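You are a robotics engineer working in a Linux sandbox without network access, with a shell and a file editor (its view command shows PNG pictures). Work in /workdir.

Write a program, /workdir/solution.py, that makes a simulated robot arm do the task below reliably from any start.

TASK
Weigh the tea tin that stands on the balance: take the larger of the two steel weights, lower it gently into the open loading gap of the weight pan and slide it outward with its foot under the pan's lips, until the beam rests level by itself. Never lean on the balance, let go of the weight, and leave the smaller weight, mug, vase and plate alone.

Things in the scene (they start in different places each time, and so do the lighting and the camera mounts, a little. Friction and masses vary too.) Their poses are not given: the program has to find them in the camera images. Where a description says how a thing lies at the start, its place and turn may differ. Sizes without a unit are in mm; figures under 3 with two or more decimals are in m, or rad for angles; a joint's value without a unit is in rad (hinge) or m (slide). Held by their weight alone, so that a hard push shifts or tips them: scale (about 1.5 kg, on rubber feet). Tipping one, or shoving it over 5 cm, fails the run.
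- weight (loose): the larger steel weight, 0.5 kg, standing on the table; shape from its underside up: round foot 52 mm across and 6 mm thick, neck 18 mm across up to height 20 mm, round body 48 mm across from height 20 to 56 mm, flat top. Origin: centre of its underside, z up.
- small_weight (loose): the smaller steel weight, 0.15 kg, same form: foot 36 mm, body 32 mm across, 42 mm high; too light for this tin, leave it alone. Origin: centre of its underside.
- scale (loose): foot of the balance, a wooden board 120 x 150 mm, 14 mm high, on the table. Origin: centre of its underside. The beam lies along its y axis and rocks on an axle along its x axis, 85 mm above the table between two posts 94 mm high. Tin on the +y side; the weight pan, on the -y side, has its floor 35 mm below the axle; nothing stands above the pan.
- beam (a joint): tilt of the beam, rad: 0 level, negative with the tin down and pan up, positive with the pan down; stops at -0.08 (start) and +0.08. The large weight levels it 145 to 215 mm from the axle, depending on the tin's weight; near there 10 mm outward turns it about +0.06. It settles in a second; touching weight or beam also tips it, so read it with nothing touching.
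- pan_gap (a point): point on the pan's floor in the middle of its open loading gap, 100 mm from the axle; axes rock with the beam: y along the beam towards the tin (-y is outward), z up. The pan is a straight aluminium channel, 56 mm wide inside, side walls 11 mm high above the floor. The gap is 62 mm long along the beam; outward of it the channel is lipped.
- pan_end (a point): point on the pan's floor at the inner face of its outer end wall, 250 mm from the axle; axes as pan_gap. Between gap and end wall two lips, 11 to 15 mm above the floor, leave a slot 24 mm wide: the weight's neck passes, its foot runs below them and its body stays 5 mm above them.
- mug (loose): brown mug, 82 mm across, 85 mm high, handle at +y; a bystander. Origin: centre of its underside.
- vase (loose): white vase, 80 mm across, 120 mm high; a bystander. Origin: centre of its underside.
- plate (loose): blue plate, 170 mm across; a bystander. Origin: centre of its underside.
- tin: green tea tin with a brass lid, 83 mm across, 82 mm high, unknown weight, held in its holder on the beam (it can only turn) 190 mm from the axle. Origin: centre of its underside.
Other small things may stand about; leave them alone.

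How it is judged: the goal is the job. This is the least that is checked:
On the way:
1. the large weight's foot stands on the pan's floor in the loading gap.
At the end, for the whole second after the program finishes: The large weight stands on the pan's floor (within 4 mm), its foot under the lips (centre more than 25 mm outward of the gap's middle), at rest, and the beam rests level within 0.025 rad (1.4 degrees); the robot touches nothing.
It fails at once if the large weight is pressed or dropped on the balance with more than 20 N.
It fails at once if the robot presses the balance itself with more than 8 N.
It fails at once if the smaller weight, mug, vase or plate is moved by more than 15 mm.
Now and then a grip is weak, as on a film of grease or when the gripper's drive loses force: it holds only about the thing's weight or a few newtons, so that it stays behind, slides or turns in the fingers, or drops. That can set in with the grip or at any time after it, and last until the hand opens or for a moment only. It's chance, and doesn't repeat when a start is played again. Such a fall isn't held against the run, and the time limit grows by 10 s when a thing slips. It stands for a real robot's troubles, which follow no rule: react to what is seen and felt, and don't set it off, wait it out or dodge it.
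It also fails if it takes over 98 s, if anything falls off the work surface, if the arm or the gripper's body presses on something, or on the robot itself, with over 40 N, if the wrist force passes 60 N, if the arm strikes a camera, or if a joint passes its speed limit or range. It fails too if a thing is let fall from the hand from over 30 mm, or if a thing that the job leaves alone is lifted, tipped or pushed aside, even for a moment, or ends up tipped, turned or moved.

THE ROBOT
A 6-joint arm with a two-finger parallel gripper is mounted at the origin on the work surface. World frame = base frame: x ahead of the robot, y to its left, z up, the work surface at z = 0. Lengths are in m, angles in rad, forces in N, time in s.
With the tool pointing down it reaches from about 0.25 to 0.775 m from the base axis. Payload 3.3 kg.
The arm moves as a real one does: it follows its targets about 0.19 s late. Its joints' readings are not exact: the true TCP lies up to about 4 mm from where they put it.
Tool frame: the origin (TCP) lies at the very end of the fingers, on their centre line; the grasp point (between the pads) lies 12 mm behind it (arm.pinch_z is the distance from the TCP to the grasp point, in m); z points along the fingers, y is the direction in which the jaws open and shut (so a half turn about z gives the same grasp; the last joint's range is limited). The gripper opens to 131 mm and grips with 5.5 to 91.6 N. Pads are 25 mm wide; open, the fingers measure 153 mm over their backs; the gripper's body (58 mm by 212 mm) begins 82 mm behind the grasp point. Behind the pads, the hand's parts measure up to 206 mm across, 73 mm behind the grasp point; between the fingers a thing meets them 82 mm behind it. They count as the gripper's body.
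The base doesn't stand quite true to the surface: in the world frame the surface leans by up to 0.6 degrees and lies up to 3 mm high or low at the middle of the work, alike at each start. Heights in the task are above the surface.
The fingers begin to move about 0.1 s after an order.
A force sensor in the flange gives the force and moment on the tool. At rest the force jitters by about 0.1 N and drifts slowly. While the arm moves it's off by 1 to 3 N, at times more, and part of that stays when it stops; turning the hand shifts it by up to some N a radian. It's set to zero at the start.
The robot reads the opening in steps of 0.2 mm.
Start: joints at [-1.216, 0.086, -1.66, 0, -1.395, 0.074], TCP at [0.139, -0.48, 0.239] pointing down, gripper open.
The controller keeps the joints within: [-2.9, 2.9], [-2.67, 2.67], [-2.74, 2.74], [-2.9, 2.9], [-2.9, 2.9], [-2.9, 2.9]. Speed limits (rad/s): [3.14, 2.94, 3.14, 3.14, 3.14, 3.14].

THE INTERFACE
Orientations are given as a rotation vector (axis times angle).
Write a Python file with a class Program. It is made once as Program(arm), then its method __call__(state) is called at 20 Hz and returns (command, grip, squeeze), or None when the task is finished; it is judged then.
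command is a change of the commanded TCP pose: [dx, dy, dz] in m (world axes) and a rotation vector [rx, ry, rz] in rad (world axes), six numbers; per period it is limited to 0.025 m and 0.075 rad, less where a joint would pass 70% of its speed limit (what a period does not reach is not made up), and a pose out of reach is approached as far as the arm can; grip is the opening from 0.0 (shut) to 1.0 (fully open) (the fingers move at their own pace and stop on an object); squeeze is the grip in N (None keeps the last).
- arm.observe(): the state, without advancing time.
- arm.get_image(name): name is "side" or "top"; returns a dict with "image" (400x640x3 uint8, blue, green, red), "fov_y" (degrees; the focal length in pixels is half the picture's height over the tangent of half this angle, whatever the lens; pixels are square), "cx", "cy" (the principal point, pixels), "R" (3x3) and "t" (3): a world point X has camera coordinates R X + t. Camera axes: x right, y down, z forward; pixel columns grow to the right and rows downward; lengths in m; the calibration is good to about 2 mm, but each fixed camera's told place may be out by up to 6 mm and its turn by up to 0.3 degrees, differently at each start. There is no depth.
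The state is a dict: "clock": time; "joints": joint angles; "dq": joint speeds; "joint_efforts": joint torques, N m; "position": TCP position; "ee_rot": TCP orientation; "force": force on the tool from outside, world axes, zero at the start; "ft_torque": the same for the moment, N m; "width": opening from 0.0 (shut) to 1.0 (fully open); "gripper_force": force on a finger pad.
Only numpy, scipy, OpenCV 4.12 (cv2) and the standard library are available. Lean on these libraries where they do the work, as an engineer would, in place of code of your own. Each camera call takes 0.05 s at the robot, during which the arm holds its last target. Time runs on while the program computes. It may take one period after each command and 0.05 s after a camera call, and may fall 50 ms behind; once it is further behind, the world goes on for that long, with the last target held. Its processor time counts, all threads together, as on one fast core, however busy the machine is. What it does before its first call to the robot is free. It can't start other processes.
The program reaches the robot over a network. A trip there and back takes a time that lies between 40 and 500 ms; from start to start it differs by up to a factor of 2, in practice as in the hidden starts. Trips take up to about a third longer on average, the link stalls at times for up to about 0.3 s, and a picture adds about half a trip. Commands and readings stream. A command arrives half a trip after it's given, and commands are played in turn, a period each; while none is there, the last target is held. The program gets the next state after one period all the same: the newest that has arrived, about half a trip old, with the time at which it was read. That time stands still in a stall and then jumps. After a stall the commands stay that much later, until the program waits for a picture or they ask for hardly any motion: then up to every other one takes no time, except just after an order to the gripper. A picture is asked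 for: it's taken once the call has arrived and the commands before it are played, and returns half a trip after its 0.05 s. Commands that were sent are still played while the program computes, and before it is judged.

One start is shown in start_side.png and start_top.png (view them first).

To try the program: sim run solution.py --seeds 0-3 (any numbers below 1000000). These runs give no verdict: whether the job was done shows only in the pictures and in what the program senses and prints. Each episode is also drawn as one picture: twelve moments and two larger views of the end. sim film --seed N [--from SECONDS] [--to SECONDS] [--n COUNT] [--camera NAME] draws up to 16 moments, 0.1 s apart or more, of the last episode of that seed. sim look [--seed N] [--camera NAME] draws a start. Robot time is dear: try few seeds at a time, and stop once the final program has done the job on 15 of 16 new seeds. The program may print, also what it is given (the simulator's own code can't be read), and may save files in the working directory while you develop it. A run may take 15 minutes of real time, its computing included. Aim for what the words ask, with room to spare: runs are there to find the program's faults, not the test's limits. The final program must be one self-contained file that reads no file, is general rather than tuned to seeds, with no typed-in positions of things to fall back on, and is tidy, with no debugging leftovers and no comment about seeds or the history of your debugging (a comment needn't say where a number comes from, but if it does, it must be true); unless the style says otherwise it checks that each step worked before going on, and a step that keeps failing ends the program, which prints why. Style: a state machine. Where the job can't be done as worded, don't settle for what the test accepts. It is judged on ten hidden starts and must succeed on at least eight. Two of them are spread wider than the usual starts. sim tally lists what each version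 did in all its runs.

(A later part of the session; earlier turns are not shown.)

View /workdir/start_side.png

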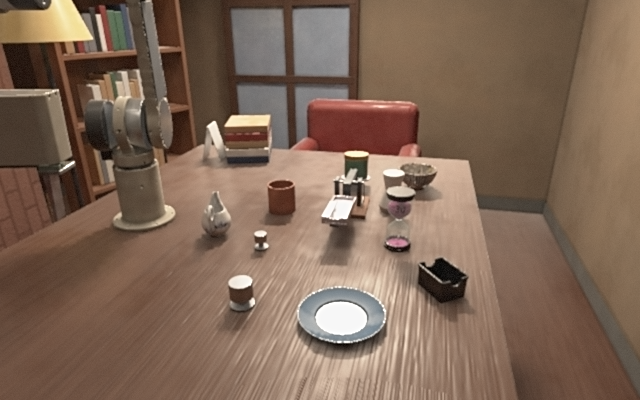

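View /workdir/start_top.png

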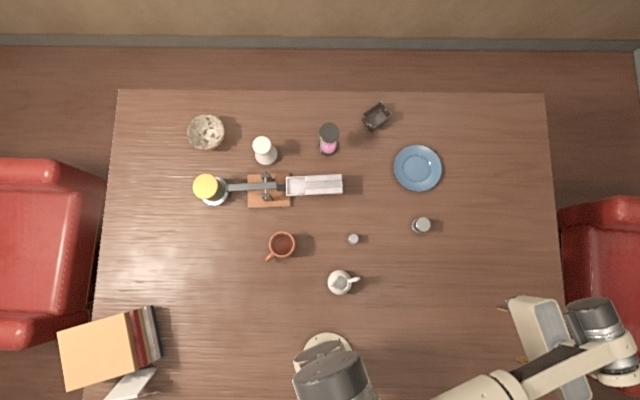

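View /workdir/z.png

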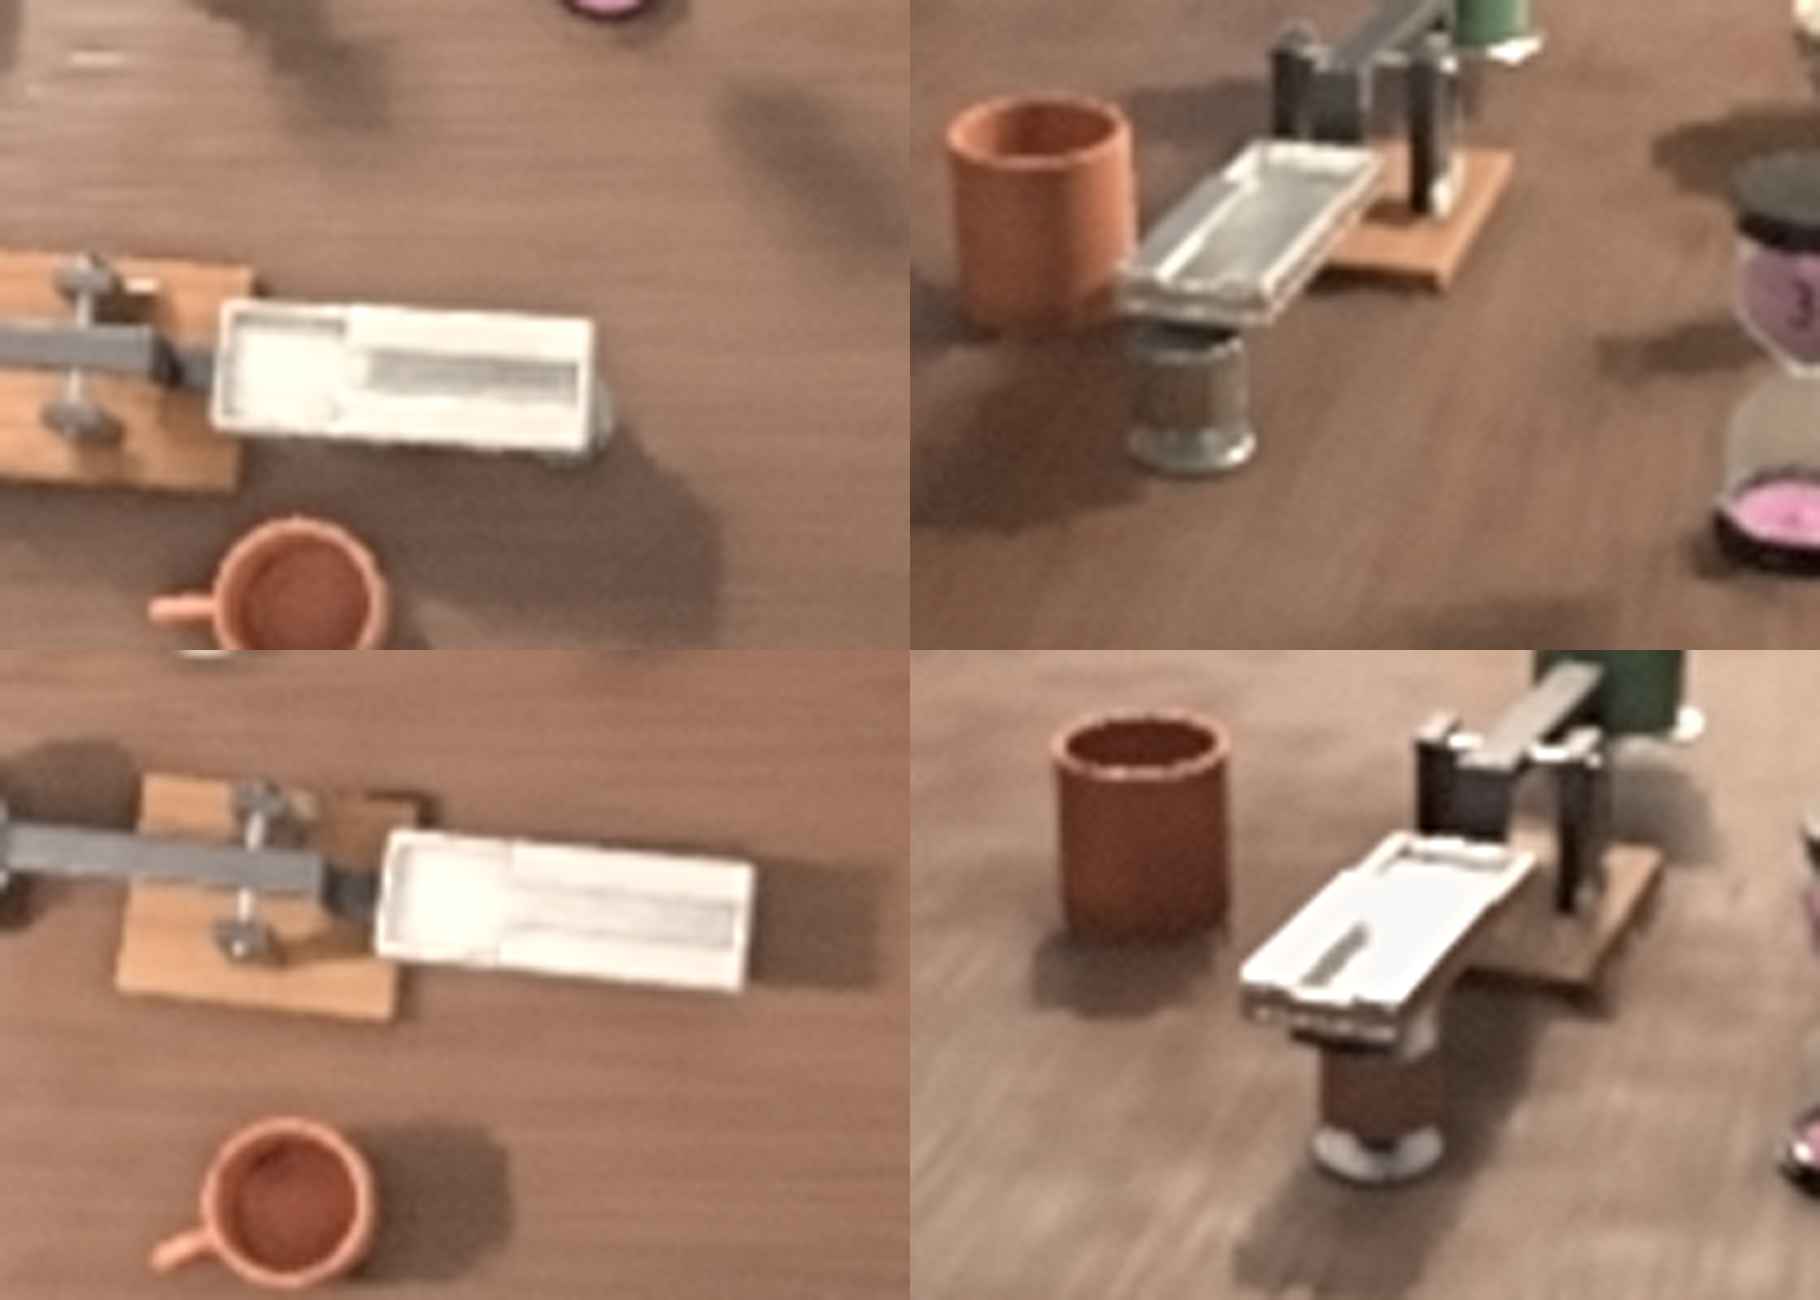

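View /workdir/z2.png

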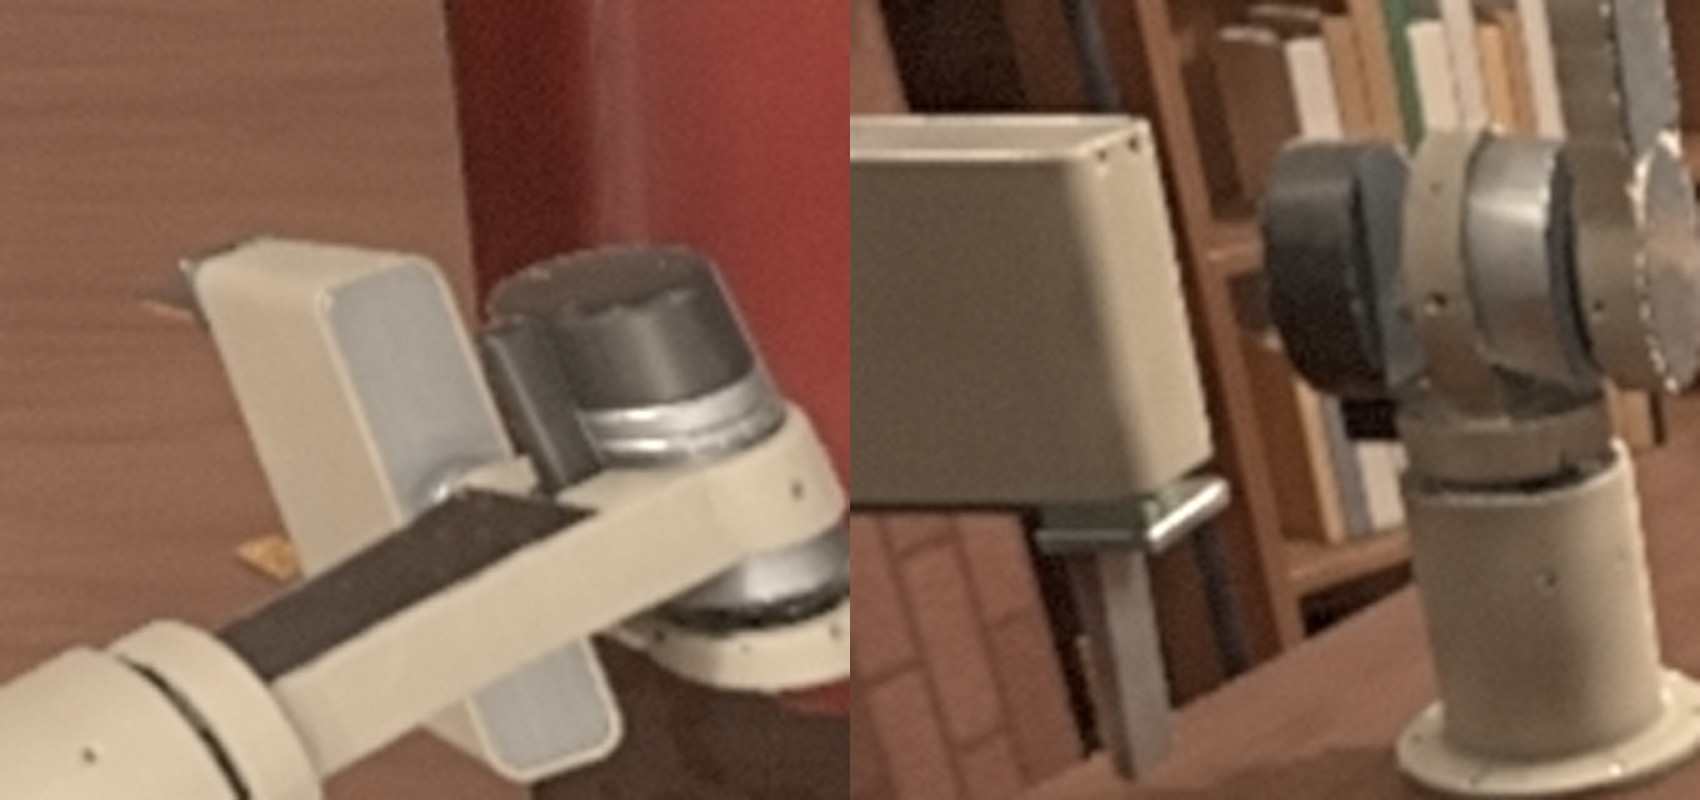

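```bash
cd /workdir; cat > p0.py <<'E'
import pickle,cv2,numpy as np,time
from scipy import optimize,ndimage
from scipy.spatial.transform import Rotation as Rot
class View:
    def __init__(s,d):
        s.img=d['image'].astype(np.float32); s.R=np.array(d['R']); s.t=np.array(d['t'])
        s.f=200/np.tan(np.radians(d['fov_y'])/2); s.c=np.array([d['cx'],d['cy']]); s.eye=-s.R.T@s.t
    def proj(s,X):
        P=X@s.R.T+s.t
        return P[...,:2]/P[...,2:]*s.f+s.c
    def sample(s,X,img=None,interp=cv2.INTER_LINEAR):
        uv=s.proj(X).astype(np.float32)
        return cv2.remap(s.img if img is None else img,uv[...,0],uv[...,1],interp,borderMode=cv2.BORDER_REPLICATE)
def beam(P,pose,th=-0.08):
    x,y,a=pose[:3]
    return Rot.from_euler('ZX',[a,th]).apply(P.reshape(-1,3)).reshape(P.shape)+[x,y,0.085]
def warm(img): return (img[...,2]-img[...,0])/(img[...,2]+img[...,0]+10)
def coarse(v):
    xs=np.arange(0.15,0.9,0.004); ys=np.arange(-0.5,0.5,0.004)
    G=np.stack(np.meshgrid(xs,ys,[0.075],indexing='ij'),-1)[:,:,0]
    o=v.sample(G); w=warm(o); wt=np.median(w)
    g=np.clip(1-np.abs(w-0.2*wt)/(0.8*wt),0,1).astype(np.float32)
    best=[]
    k=np.arange(-70,71)*0.004; A,B=np.meshgrid(k,k,indexing='ij')
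    for a in np.radians(np.arange(-60,61,3)):
        u=A*np.cos(a)+B*np.sin(a); l=-A*np.sin(a)+B*np.cos(a)
        pan=(abs(u)<0.031)&(abs(l+0.16)<0.093); ring=(abs(u)<0.045)&(abs(l+0.16)<0.107)&~pan
        bar=(abs(u)<0.01)&(abs(l-0.04)<0.09)
        K=(pan/pan.sum()-ring/ring.sum()+0.3*bar/bar.sum()).astype(np.float32)
        r=cv2.filter2D(g,-1,K,borderType=cv2.BORDER_CONSTANT); i,j=np.unravel_index(r.argmax(),r.shape)
        best.append((r[i,j],xs[i],ys[j],a))
    return max(best),g
def refine(v,p):
    t=np.linspace(0,1,20)[:,None]
    segs=[]
    W=.031
    for a,b,n in (((-W,-.135,-.02),(-W,-.25,-.02),(1,0,0)),((W,-.135,-.02),(W,-.25,-.02),(-1,0,0)),((-W,-.07,-.024),(-W,-.13,-.024),(1,0,0)),((W,-.07,-.024),(W,-.13,-.024),(-1,0,0)),((-.028,-.253,-.022),(.028,-.253,-.022),(0,1,0)),((-.028,-.066,-.024),(.028,-.066,-.024),(0,-1,0))):
        P=np.array(a)*(1-t)+np.array(b)*t; segs.append([P+np.array(n)*.003,P-np.array(n)*.003])
    S=np.array(segs); I=v.img[...,0]
    def f(q):
        uv=v.proj(beam(S,p+q*[.001,.001,.005])); s=ndimage.map_coordinates(I,[uv[...,1],uv[...,0]],order=1)
        return -(s[:,0]-s[:,1]).mean()
    r=optimize.minimize(f,np.zeros(3),method='Nelder-Mead',options=dict(initial_simplex=np.vstack([np.zeros(3),2*np.eye(3)]),xatol=.02,fatol=.01))
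    return p+r.x*[.001,.001,.005]
if __name__=='__main__':
    acc=[];acc2=[];poses={}
    for k in range(24):
        d=pickle.load(open(f'data/s{k}.pkl','rb')); v=View(d['top'][0]); t=time.time()
        (s,*p),g=coarse(v); p=refine(v,np.array(p)); print(k,round(s,2),p.round(4),round(time.time()-t,2)); poses[k]=p
        G=np.stack(np.meshgrid(np.arange(-.08,.08,.00025),np.arange(.15,-.28,-.00025),[-.022],indexing='ij'),-1)[:,:,0]
        acc.append(v.sample(beam(G,p),interp=cv2.INTER_CUBIC))
        G[...,2]=0.014-0.085
        acc2.append(v.sample(beam(G,p,0),interp=cv2.INTER_CUBIC))
    pickle.dump(poses,open('poses.pkl','wb'))
    im=np.vstack([np.mean(acc,0),np.mean(acc2,0)])
    for x in range(0,1720,40): im[:8 if (x-600)%200 else 20,x]=0; im[640:648,x]=0
    cv2.imwrite('z.png',im)
E
python3 p0.py
```

View /workdir/z.png

```text
0 0.87 [ 0.601   0.0664 -0.1504] 0.34
1 0.81 [0.4654 0.1815 0.3412] 0.22
2 0.91 [ 0.4618  0.1635 -0.1075] 0.25
3 0.84 [0.6351 0.1438 0.1398] 0.28
4 0.8 [ 0.593   0.0978 -0.1197] 0.24
5 0.89 [ 0.5861  0.0844 -0.0415] 0.25
6 0.74 [0.5693 0.1247 0.0426] 0.26
7 0.91 [ 0.4672  0.2403 -0.041 ] 0.24
8 0.89 [0.538  0.1568 0.2395] 0.24
9 0.78 [0.5022 0.026  0.2344] 0.23
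10 0.82 [ 0.6433  0.0009 -0.0835] 0.26
11 0.75 [ 0.5921  0.0593 -0.1332] 0.27
12 0.84 [ 0.5019  0.2761 -0.0759] 0.29
13 0.83 [ 0.6149  0.0522 -0.0072] 0.26
14 0.89 [0.5168 0.2013 0.2811] 0.26
15 0.84 [ 0.5336  0.0871 -0.1312] 0.25
16 0.82 [0.6156 0.1551 0.0052] 0.25
17 0.86 [0.5885 0.1466 0.0365] 0.23
18 0.89 [ 0.6571  0.0599 -0.1092] 0.22
19 0.91 [ 0.5843  0.2141 -0.1223] 0.23
20 0.88 [0.6125 0.1739 0.1121] 0.24
21 0.81 [ 0.5739  0.072  -0.1065] 0.25
22 0.84 [0.6606 0.1586 0.1622] 0.26
23 0.91 [ 0.5491  0.1968 -0.1014] 0.26
[ WARN:0@13.515] global loadsave.cpp:1063 imwrite_ Unsupported depth image for selected encoder is fallbacked to CV_8U.
```

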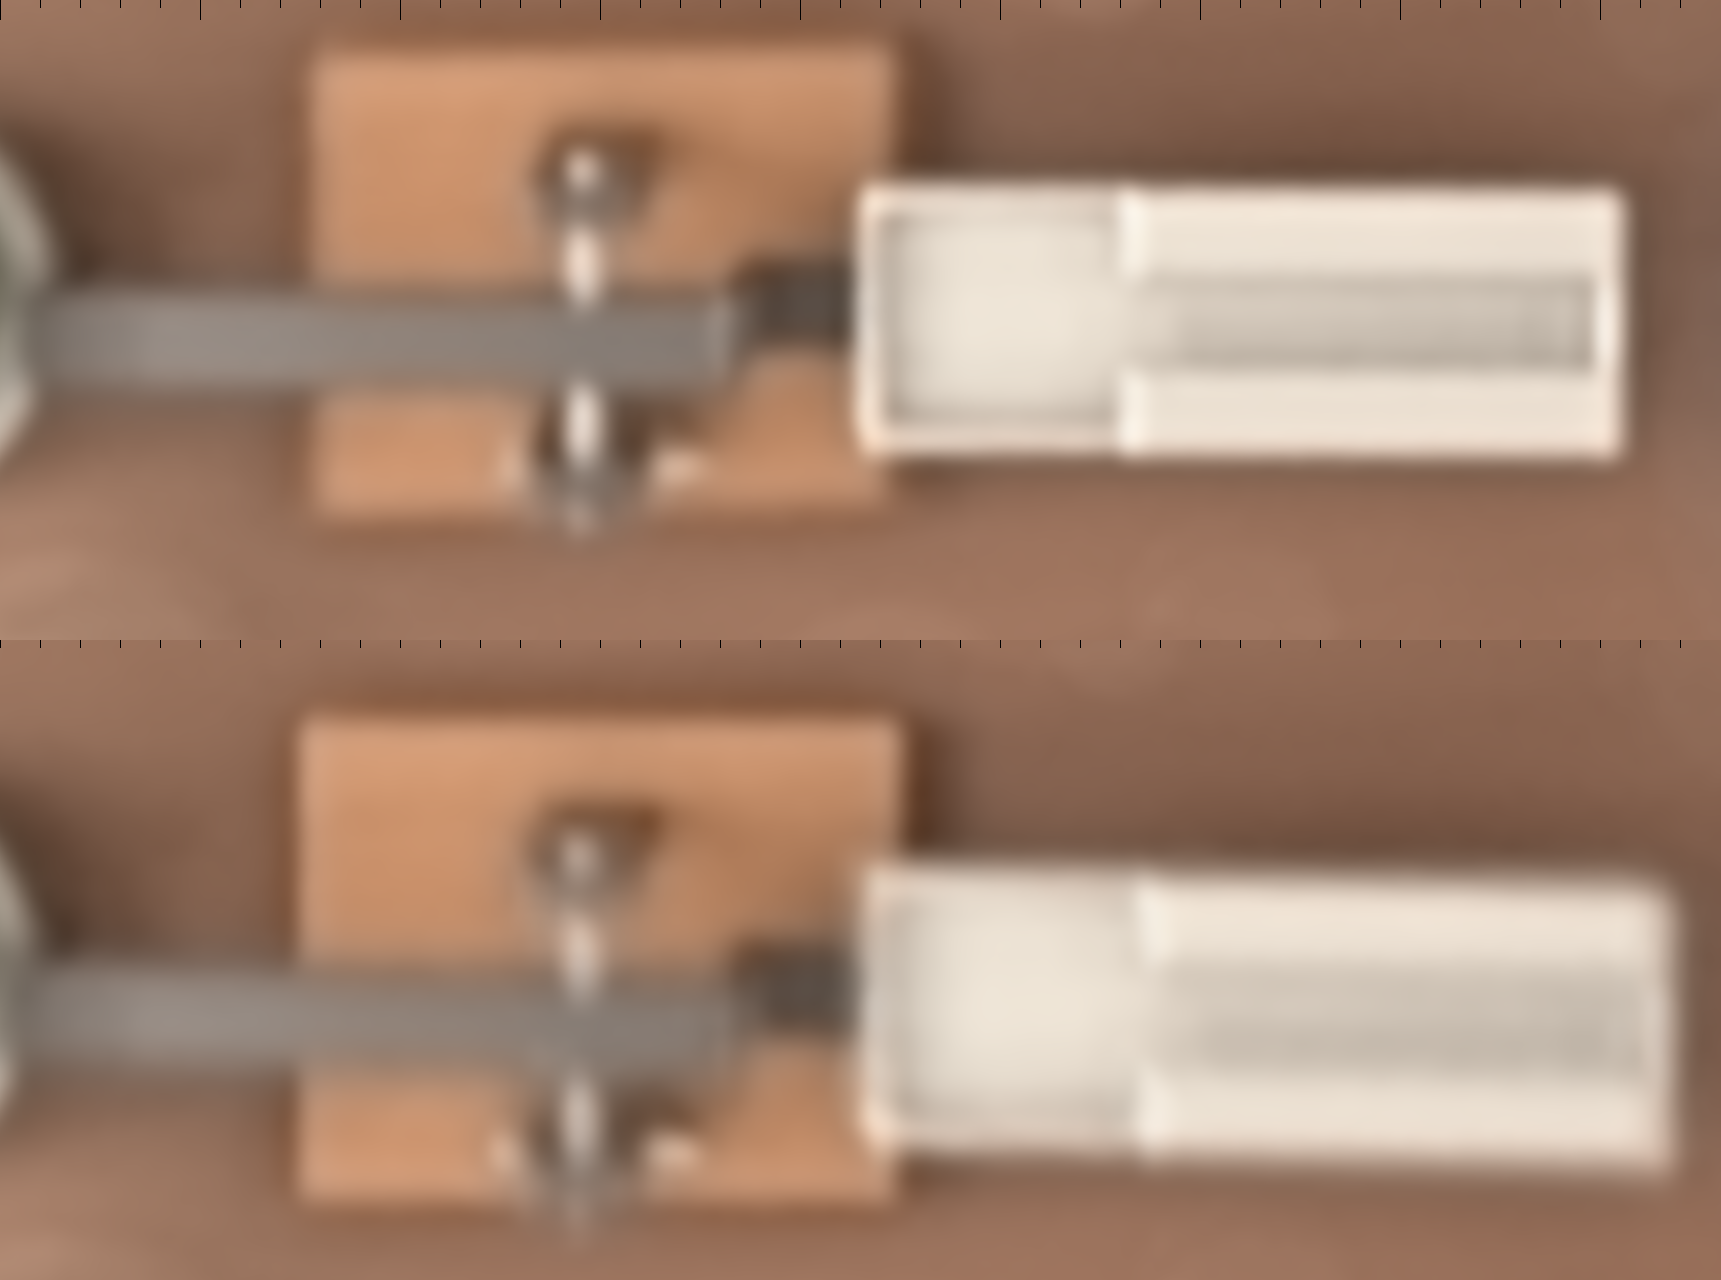

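```bash
cd /workdir; cat > p1.py <<'E'
from p0 import *
poses=pickle.load(open('poses.pkl','rb'))
def grads(v):
    g=cv2.GaussianBlur(v.img,(0,0),0.6)
    v.gx=cv2.Sobel(g,-1,1,0,ksize=1,scale=.5); v.gy=cv2.Sobel(g,-1,0,1,ksize=1,scale=.5)
def resp(v,X,sh=(0,0)):
    uv=v.proj(X)+sh; t=np.gradient(uv,axis=-2); t/=np.linalg.norm(t,axis=-1,keepdims=True)
    m=uv.reshape(-1,uv.shape[-2],2).astype(np.float32)
    gx,gy=[cv2.remap(g,m,None,cv2.INTER_CUBIC).reshape(uv.shape[:-1]+(3,)) for g in (v.gx,v.gy)]
    return np.linalg.norm((gx*t[...,1:]-gy*t[...,:1]).mean(-2),axis=-1)
def line(a,b,n=8): return np.linspace(a,b,n)
W=.033;E_=-.255;T=-.02;B=-.039
segs=[]
for s in(-1,1):
    segs+=[line((s*W,-.135,T),(s*W,-.19,T)),line((s*W,-.195,T),(s*W,-.25,T)),line((s*W,-.07,-.024),(s*W,-.125,-.024)),line((s*.002,E_,B),(s*.03,E_,B)),line((s*.013,E_,T),(s*.03,E_,T)),line((s*.002,-.065,-.024),(s*.03,-.065,-.024))]
PAN=np.array(segs)
if __name__=='__main__':
    out=[];acc=[];sh={}
    for k in range(24):
        d=pickle.load(open(f'data/s{k}.pkl','rb')); v=View(d['side'][0]); grads(v); p=poses[k]
        X=beam(PAN,p)
        g=np.arange(-7,7.1,.5); S=np.stack(np.meshgrid(g,g),-1).reshape(-1,2)
        sc=np.sqrt(resp(v,X[None],S[:,None,None,:])).mean(-1); s0=S[sc.argmax()]
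        s=optimize.minimize(lambda q:-np.sqrt(resp(v,X,q)).mean(),s0,method='Nelder-Mead',options=dict(initial_simplex=s0+np.vstack([np.zeros(2),.4*np.eye(2)]),xatol=.02,fatol=.01)).x
        print(k,s.round(2),sc.max().round(2),np.median(sc).round(2)); v.c=v.c+s; sh[k]=s
        c=v.proj(beam(np.array([0,-.17,-.03]),p)).astype(int)
        Z=4;im=cv2.resize(d['side'][0]['image'][c[1]-35:c[1]+35,c[0]-38:c[0]+38],None,fx=Z,fy=Z,interpolation=cv2.INTER_CUBIC)
        for q in (v.proj(X)-c+[38.5,35.5]).reshape(-1,2)*Z: cv2.circle(im,tuple(q.astype(int)),1,(0,0,255),-1)
        out.append(im)
        G=np.stack(np.meshgrid(np.arange(-.05,.05,.0002),[E_],np.arange(0,-.07,-.0002),indexing='xy'),-1)[0].transpose(1,0,2)
        acc.append(v.sample(beam(G,p),interp=cv2.INTER_CUBIC))
    cv2.imwrite('z.png',np.vstack([np.hstack(out[i:i+6]) for i in range(0,24,6)]))
    a=np.mean(acc,0); a[::50,:15]=0; a[:15,::50]=0
    cv2.imwrite('z2.png',a.clip(0,255).astype(np.uint8)); pickle.dump(sh,open('sh.pkl','wb'))
E
python3 p1.py
```

View /workdir/z.png

View /workdir/z2.png

```text
0 [-1.28 -2.12] 7.22 3.87
1 [0.51 2.42] 5.41 3.24
2 [-0.03 -0.42] 8.79 3.87
3 [0.93 0.41] 8.46 3.66
4 [ 1.03 -0.28] 7.64 3.66
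5 [ 0.62 -1.54] 7.05 3.42
6 [ 1.36 -1.82] 8.24 3.45
7 [-0.6  -1.03] 8.16 3.68
8 [-0.29  0.22] 7.09 2.93
9 [-3.28 -0.97] 7.23 3.27
10 [ 0.85 -4.32] 6.92 2.67
11 [ 3.24 -1.85] 8.24 3.26
12 [-2.63 -0.56] 7.09 3.91
13 [-2.36 -2.51] 7.63 3.5
14 [-0.59  1.85] 6.41 3.5
15 [0.77 0.03] 7.13 3.67
16 [ 1.34 -1.07] 7.26 3.49
17 [0.52 0.46] 8.39 3.65
18 [ 0.52 -2.57] 7.77 3.58
19 [-1.32 -0.06] 8.14 3.85
20 [0.17 0.69] 7.98 3.77
21 [-3.38  1.19] 8.76 3.92
22 [-1.51 -3.11] 7.35 3.05
23 [-2.63 -0.89] 9.07 3.9
```

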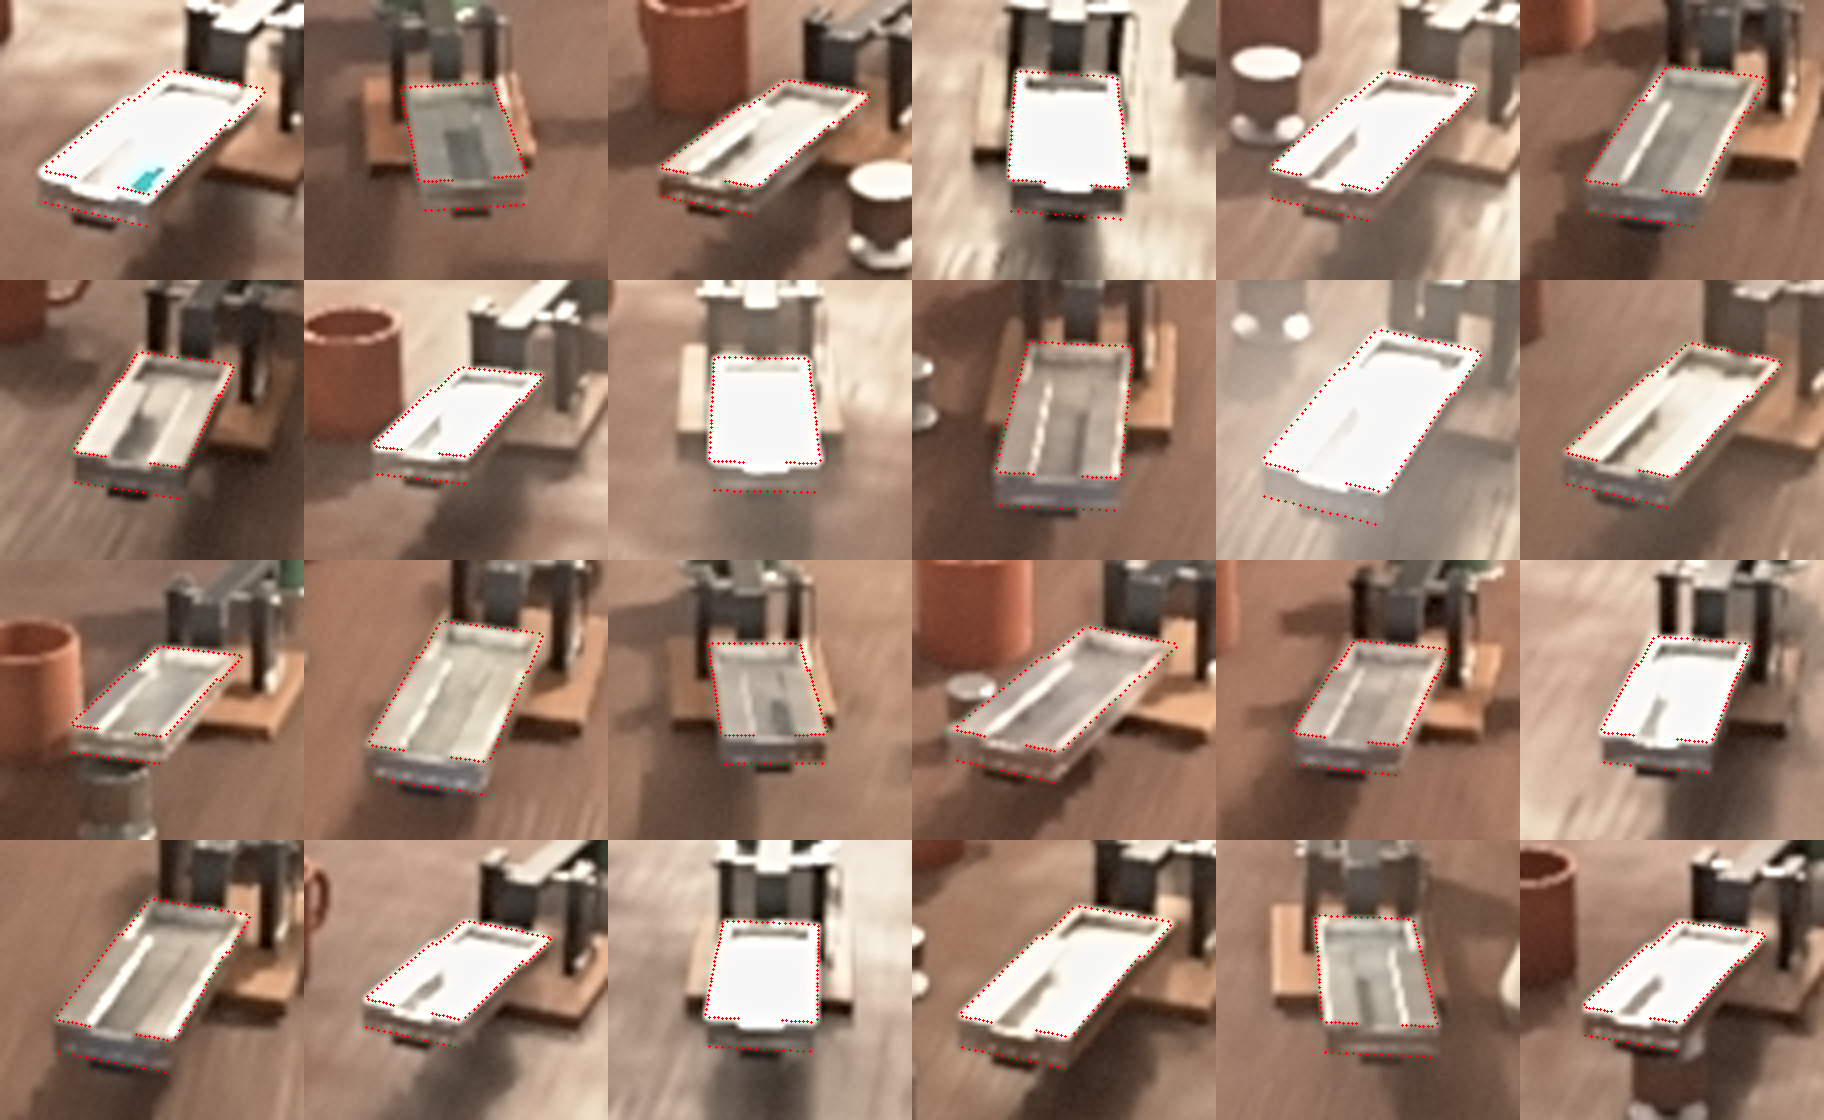

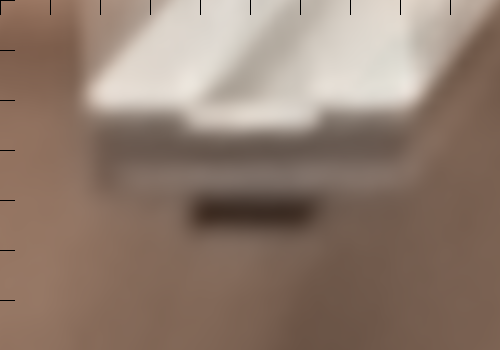

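```bash
cd /workdir; cat > p2.py <<'E'
from p1 import *
sh=pickle.load(open('sh.pkl','rb'))
def arcs(r,z,a0,a1,n,m=5):
    e=np.linspace(a0,a1,n+1); a=np.linspace(e[:-1],e[1:],m,axis=1)
    return np.stack([r*np.cos(a),r*np.sin(a),np.full_like(a,z)],-1)
def greymap(v,z):
    xs=np.arange(0.15,0.9,0.003); ys=np.arange(-0.5,0.5,0.003)
    G=np.stack(np.meshgrid(xs,ys,[z],indexing='ij'),-1)[:,:,0]
    o=v.sample(G); w=warm(o); wt=np.median(w)
    return G,np.clip(1-np.abs(w-0.2*wt)/(0.8*wt),0,1).astype(np.float32),w,wt
def cands(v,p):
    G,g,w,wt=greymap(v,.056)
    k=np.arange(-14,15)*.003; r=np.hypot(*np.meshgrid(k,k))
    a=(r<.022)&(r>.015); b=(r>.028)&(r<.036)
    s=cv2.filter2D(g,-1,(a/a.sum()-b/b.sum()).astype(np.float32))
    pk=np.argwhere((s==cv2.dilate(s,np.ones((9,9))))&(s>.2)); pk=pk[np.argsort(-s[tuple(pk.T)])][:12]
    ring=arcs(.024,0,0,2*np.pi,12); out=[]
    for i,j in pk:
        c=G[i,j]
        r=optimize.minimize(lambda q:-np.sqrt(resp(v,ring+c+[q[0]*1e-3,q[1]*1e-3,0])).mean(),np.zeros(2),method='Nelder-Mead',options=dict(initial_simplex=np.vstack([np.zeros(2),1.5*np.eye(2)]),xatol=.05,fatol=.01))
        c=c+[*r.x*1e-3,0]; e=resp(v,ring+c)
        out.append((s[i,j],-r.fun,np.sort(e)[2],c))
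    return out
if __name__=='__main__':
    L=[];W={}
    for k in range(24):
        d=pickle.load(open(f'data/s{k}.pkl','rb')); v=View(d['top'][0]); grads(v); p=poses[k]
        o=cands(v,p); print(k,' | '.join('%.2f %.1f %2.0f (%.2f %.2f)'%(a,b,e,*c[:2]) for a,b,e,c in o[:4])); W[k]=o[0][3]
        if k<6:
            G,g,w,wt=greymap(v,.056); L.append(np.hstack([g*255,(w/wt*100).clip(0,255)]))
    cv2.imwrite('z.png',np.vstack([np.hstack(L[i:i+2]) for i in (0,2,4)]).astype(np.uint8)); pickle.dump(W,open('W.pkl','wb'))
E
python3 p2.py
```

View /workdir/z.png

```text
0 0.80 8.8 53 (0.41 -0.12) | 0.51 5.6  7 (0.43 -0.21) | 0.44 4.0  5 (0.81 -0.15) | 0.42 6.0  5 (0.58 -0.17)
1 0.67 7.9 59 (0.43 -0.17) | 0.46 4.6 18 (0.81 -0.15) | 0.46 4.8  5 (0.37 -0.22) | 0.38 6.5 11 (0.56 -0.04)
2 0.69 7.3 43 (0.53 -0.01) | 0.43 4.5  6 (0.45 -0.18) | 0.43 4.9  1 (0.81 0.24) | 0.42 5.7  4 (0.43 -0.07)
3 0.68 7.5 43 (0.50 -0.03) | 0.46 4.7  3 (0.39 -0.24) | 0.44 3.8  7 (0.82 -0.16) | 0.44 4.7  1 (0.77 0.30)
4 0.72 7.6 51 (0.47 0.05) | 0.47 4.6  5 (0.44 -0.24) | 0.44 4.8  1 (0.75 0.24) | 0.40 3.7  8 (0.81 -0.16)
5 0.75 9.4 82 (0.43 -0.37) | 0.52 5.3  1 (0.43 -0.35) | 0.43 6.2  9 (0.57 -0.16) | 0.42 3.5  4 (0.81 -0.15)
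6 0.62 8.4 58 (0.38 -0.25) | 0.39 5.1  8 (0.24 -0.02) | 0.39 5.5  8 (0.72 0.26) | 0.38 5.0  1 (0.78 0.28)
7 0.75 8.4 57 (0.48 -0.13) | 0.48 5.0  4 (0.41 -0.19) | 0.47 4.1 11 (0.81 -0.16) | 0.42 5.5  1 (0.47 0.00)
8 0.68 9.5 82 (0.33 -0.29) | 0.50 4.9  5 (0.46 -0.09) | 0.45 3.4  6 (0.81 -0.15) | 0.43 5.9  5 (0.59 -0.08)
9 0.70 8.3 51 (0.42 -0.13) | 0.45 4.9  6 (0.40 -0.05) | 0.39 5.5  7 (0.28 -0.03) | 0.39 3.6  9 (0.82 -0.16)
10 0.72 7.0 42 (0.51 0.03) | 0.53 4.8  4 (0.43 -0.28) | 0.42 4.0  7 (0.81 -0.15) | 0.42 4.9  1 (0.80 0.21)
11 0.62 8.5 56 (0.38 -0.26) | 0.42 3.7  8 (0.81 -0.16) | 0.38 4.6  1 (0.77 0.24) | 0.38 5.1  5 (0.26 -0.03)
12 0.53 5.5  7 (0.41 -0.25) | 0.41 3.5  7 (0.81 -0.16) | 0.38 5.4  6 (0.27 -0.02) | 0.37 6.2 11 (0.72 0.43)
13 0.76 7.9 55 (0.45 0.03) | 0.48 4.8  4 (0.38 -0.23) | 0.37 5.0  2 (0.27 -0.02) | 0.37 4.7  4 (0.26 -0.02)
14 0.68 7.5 47 (0.51 -0.17) | 0.41 3.5  7 (0.82 -0.15) | 0.40 5.0  5 (0.60 -0.02) | 0.39 6.0  9 (0.58 -0.03)
15 0.68 9.3 81 (0.35 -0.30) | 0.45 4.6  5 (0.42 -0.02) | 0.40 5.9  5 (0.50 -0.15) | 0.39 5.4  4 (0.25 -0.01)
16 0.80 8.3 61 (0.48 -0.00) | 0.51 4.7  4 (0.43 -0.25) | 0.48 4.2 11 (0.81 -0.16) | 0.40 6.0  6 (0.61 -0.08)
17 0.66 7.6 46 (0.39 -0.30) | 0.45 4.9  1 (0.76 0.22) | 0.40 5.2  3 (0.61 -0.09) | 0.40 4.1  4 (0.42 -0.10)
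18 0.77 8.0 46 (0.40 -0.14) | 0.44 4.2 13 (0.81 -0.16) | 0.41 4.3  5 (0.41 -0.05) | 0.39 6.0  3 (0.63 -0.18)
19 0.70 8.8 69 (0.31 -0.30) | 0.42 3.5  7 (0.81 -0.15) | 0.42 4.8  1 (0.78 0.28) | 0.41 5.7  3 (0.55 -0.02)
20 0.60 8.2 61 (0.37 -0.34) | 0.48 4.8  8 (0.42 -0.05) | 0.44 5.0  1 (0.85 0.23) | 0.40 3.8  9 (0.81 -0.16)
21 0.68 8.1 58 (0.47 -0.20) | 0.42 4.7  1 (0.77 0.25) | 0.41 4.3 11 (0.82 -0.15) | 0.40 5.2  6 (0.26 -0.01)
22 0.57 9.4 74 (0.38 -0.30) | 0.49 4.4  7 (0.42 -0.07) | 0.43 5.5  3 (0.72 -0.08) | 0.42 3.2  4 (0.81 -0.16)
23 0.49 5.1  5 (0.38 -0.19) | 0.43 4.1  9 (0.81 -0.16) | 0.42 5.8  2 (0.54 -0.04) | 0.41 4.9  0 (0.76 0.25)
```

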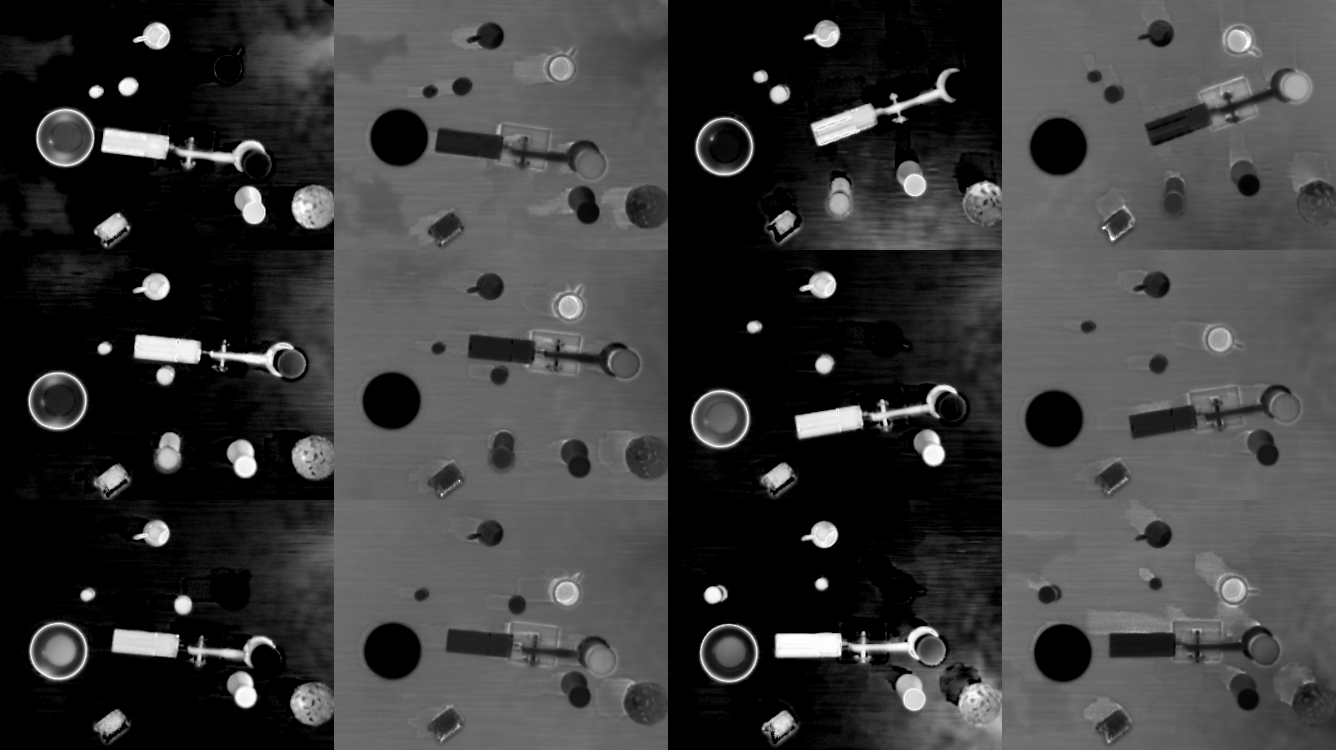

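```bash
cd /workdir; python3 - <<'E'
src=''
for f in ('p0.py','p1.py','p2.py'):
    t=open(f).read().split("if __name__")[0]
    src+='\n'.join(l for l in t.split('\n') if not l.startswith('from p') and '.pkl' not in l)+'\n'
src+='''
def hand(yaw,pitch=0,roll=0):
    return Rot.from_euler('ZXY',[yaw,pitch,roll])*Rot.from_rotvec([np.pi,0,0])
class Program:
    def __init__(s,arm):
        s.arm=arm; st=arm.observe(); s.p=st['position'].copy(); s.r=Rot.from_rotvec(st['ee_rot']); s.g=1.; s.sq=30; s.gen=s.run(); s.log=[]; s.pics={}; s.tag=''
    def __call__(s,st):
        s.st=st; s.log.append(dict(st,cmd=s.p.copy(),tag=s.tag,g=s.g))
        c=next(s.gen,None)
        if c is None: pickle.dump((s.log,s.pics,s.info),open('/workdir/data/exp.pkl','wb'))
        return c
    def step(s,p,r):
        c=np.r_[p-s.p,(r*s.r.inv()).as_rotvec()]; s.p=np.array(p); s.r=r
        return c,s.g,s.sq
    def wait(s,t):
        for _ in range(int(t*20)): yield s.step(s.p,s.r)
    def move(s,p,r=None,v=.25):
        r=s.r if r is None else r
        p0,r0=s.p,s.r; w=(r*r0.inv()).as_rotvec(); n=int(max(np.linalg.norm(p-p0)/v*1.5,np.linalg.norm(w)/1.*1.5,.4)*20)
        for i in range(1,n+1):
            u=i/n; u=u*u*(3-2*u); yield s.step(p0+(p-p0)*u,Rot.from_rotvec(w*u)*r0)
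    def pic(s,n):
        yield from s.wait(.7)
        s.pics[n]=dict(top=s.arm.get_image('top'),side=s.arm.get_image('side'),st=s.arm.observe())
        print(n,round(s.st['clock'],2),((s.st['position']-s.p)*1e3).round(2),s.st['force'].round(2),s.st['ft_torque'].round(3),s.st['joints'].round(2),s.st['width'])
    def run(s):
        yield from s.pic('start')
        v=View(s.pics['start']['top']); grads(v); (_,*p),g=coarse(v); p=refine(v,np.array(p)); w=cands(v,p)[0][3]; a=p[2]; s.info=(p,w); print(p,w)
        s.g=.6
        yield from s.move(np.array([.5,-.15,.16]),hand(np.pi/2,0,0)); yield from s.pic('v90')
        yield from s.move(np.array([.5,-.15,.16]),hand(np.pi/2,0,-.6)); yield from s.pic('t35')
        yield from s.move(np.array([.5,-.15,.14]),hand(np.pi/2,0,-1.1)); yield from s.pic('t63')
        yield from s.move(np.array([w[0],w[1],.14]),hand(a)); yield from s.pic('above')
        s.tag='down'
        yield from s.move(np.array([w[0],w[1],.028]),v=.1); yield from s.pic('around')
        s.tag='pinch'
        for g in np.arange(.6,.3,-.007):
            s.g=g; yield from s.wait(.05)
        s.g=0; yield from s.pic('gripped'); s.tag='lift'
        yield from s.move(s.p+[0,0,.015],v=.05); yield from s.pic('lifted')
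        yield from s.move(s.p+[0,0,.08],v=.1); yield from s.pic('high'); s.tag='carry'
        tcp=lambda d,h: beam(np.array([0,-d,-.035+.028+h]),p)
        yield from s.move(tcp(.1015,.03),hand(a,-.08),v=.15); yield from s.pic('hover')
        yield from s.move(tcp(.1015,.018),v=.03); yield from s.pic('hover2'); s.tag='lower'
        f0=np.mean([l['force'] for l in s.log[-5:]],0)
        for h in np.arange(.018,-.008,-.0002):
            yield s.step(tcp(.1015,h),s.r)
            if s.st['force'][2]-f0[2]>3: break
        print('h',h); s.tag='touch'
        yield from s.pic('touch')
        if h<.004:
            s.g=.48; s.tag='open'; yield from s.pic('open')
            for d in (.15,.165,.18,.195):
                s.tag='push'; yield from s.move(tcp(d+.0075,0),v=.03); s.tag='back'; yield from s.move(tcp(d,0),v=.03); yield from s.wait(.5); yield from s.pic('d%.3f'%d)
            yield from s.move(s.p+[0,0,.1]); yield from s.move(s.p+[-.2,-.2,0]); yield from s.pic('end')
'''
open('exp.py','w').write(src)
E
sim run exp.py --seeds 0
```

```text
seed 0: ran (37.21 s, 0.17 s of it while the program computed)
  peaks (forces smoothed over 0.04 s; joint_speed as a share of its limit): {'wrist_N': 5.45, 'joint_speed': 0.46}
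  printed:
    start 0.61 [-0.    0.01 -0.01] [ 0.08 -0.    0.18] [-0.001  0.001 -0.013] [-1.22  0.09 -1.66  0.   -1.4   0.07] 0.9998856533008081
    [ 0.60074354  0.06605724 -0.14991876] [ 0.40999704 -0.11987923  0.056     ]
    v90 6.42 [-0.1  -0.37  0.5 ] [ -5.37 -14.58  -0.77] [-0.504  0.171  0.146] [-0.22  0.19 -1.71  0.   -1.24 -1.79] 0.5993672815978046
    t35 8.68 [0.46 0.23 0.99] [ -5.23 -13.07  -4.45] [-1.171  0.102  0.235] [-0.55  0.45 -1.46  0.5  -1.57 -2.22] 0.5993672815978046
    t63 10.81 [ 0.3  -0.08  1.52] [ -5.44 -10.31  -5.52] [-1.468  0.034  0.258] [-0.71  0.79 -1.27  0.79 -1.87 -2.37] 0.5993672815978046
    above 15.04 [-0.09 -0.43  0.39] [-8.3  -3.23 -0.42] [-0.109  0.292  0.049] [-0.2  -0.03 -1.99  0.   -1.17 -0.05] 0.5993672815978046
    around 18.06 [ 0.25 -0.27  0.75] [-8.19 -2.45  0.01] [-0.087  0.3    0.067] [-0.2   0.14 -2.1  -0.   -0.91 -0.05] 0.5993672815978046
    gripped 21.59 [ 0.02 -0.33  0.43] [-8.24 -3.83 -0.54] [-0.278  0.31   0.074] [-0.2   0.14 -2.1  -0.   -0.91 -0.05] 0.3624409208720842
    lifted 23.59 [-0.29 -0.25 -0.01] [-7.85 -2.95 -5.4 ] [-0.112  0.259  0.073] [-0.2   0.11 -2.09 -0.   -0.94 -0.05] 0.3624409208720842
    high 26.28 [-0.11 -0.15  0.12] [-8.19 -3.03 -5.22] [-0.119  0.244  0.062] [-0.2  -0.01 -2.01  0.   -1.13 -0.05] 0.3624409208720842
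    hover 29.6 [-0.47 -0.45  0.47] [-9.   -3.07 -6.08] [0.068 0.258 0.04 ] [ 0.05  0.39 -1.57 -0.08 -1.19  0.24] 0.3624409208720842
    hover2 31.67 [0.16 0.76 0.59] [-8.06 -3.14 -5.25] [0.069 0.221 0.048] [ 0.05  0.41 -1.58 -0.09 -1.17  0.24] 0.3624409208720842
    h 0.010000000000000047
    touch 35.16 [-0.22 -0.22  0.19] [-10.08  -3.11  -4.4 ] [ 0.117  0.8   -0.017] [ 0.05  0.41 -1.59 -0.09 -1.16  0.24] 0.3624409208720842
seed 0 drawn, picture: /workdir/pics/film_25_0.png
1 run
```

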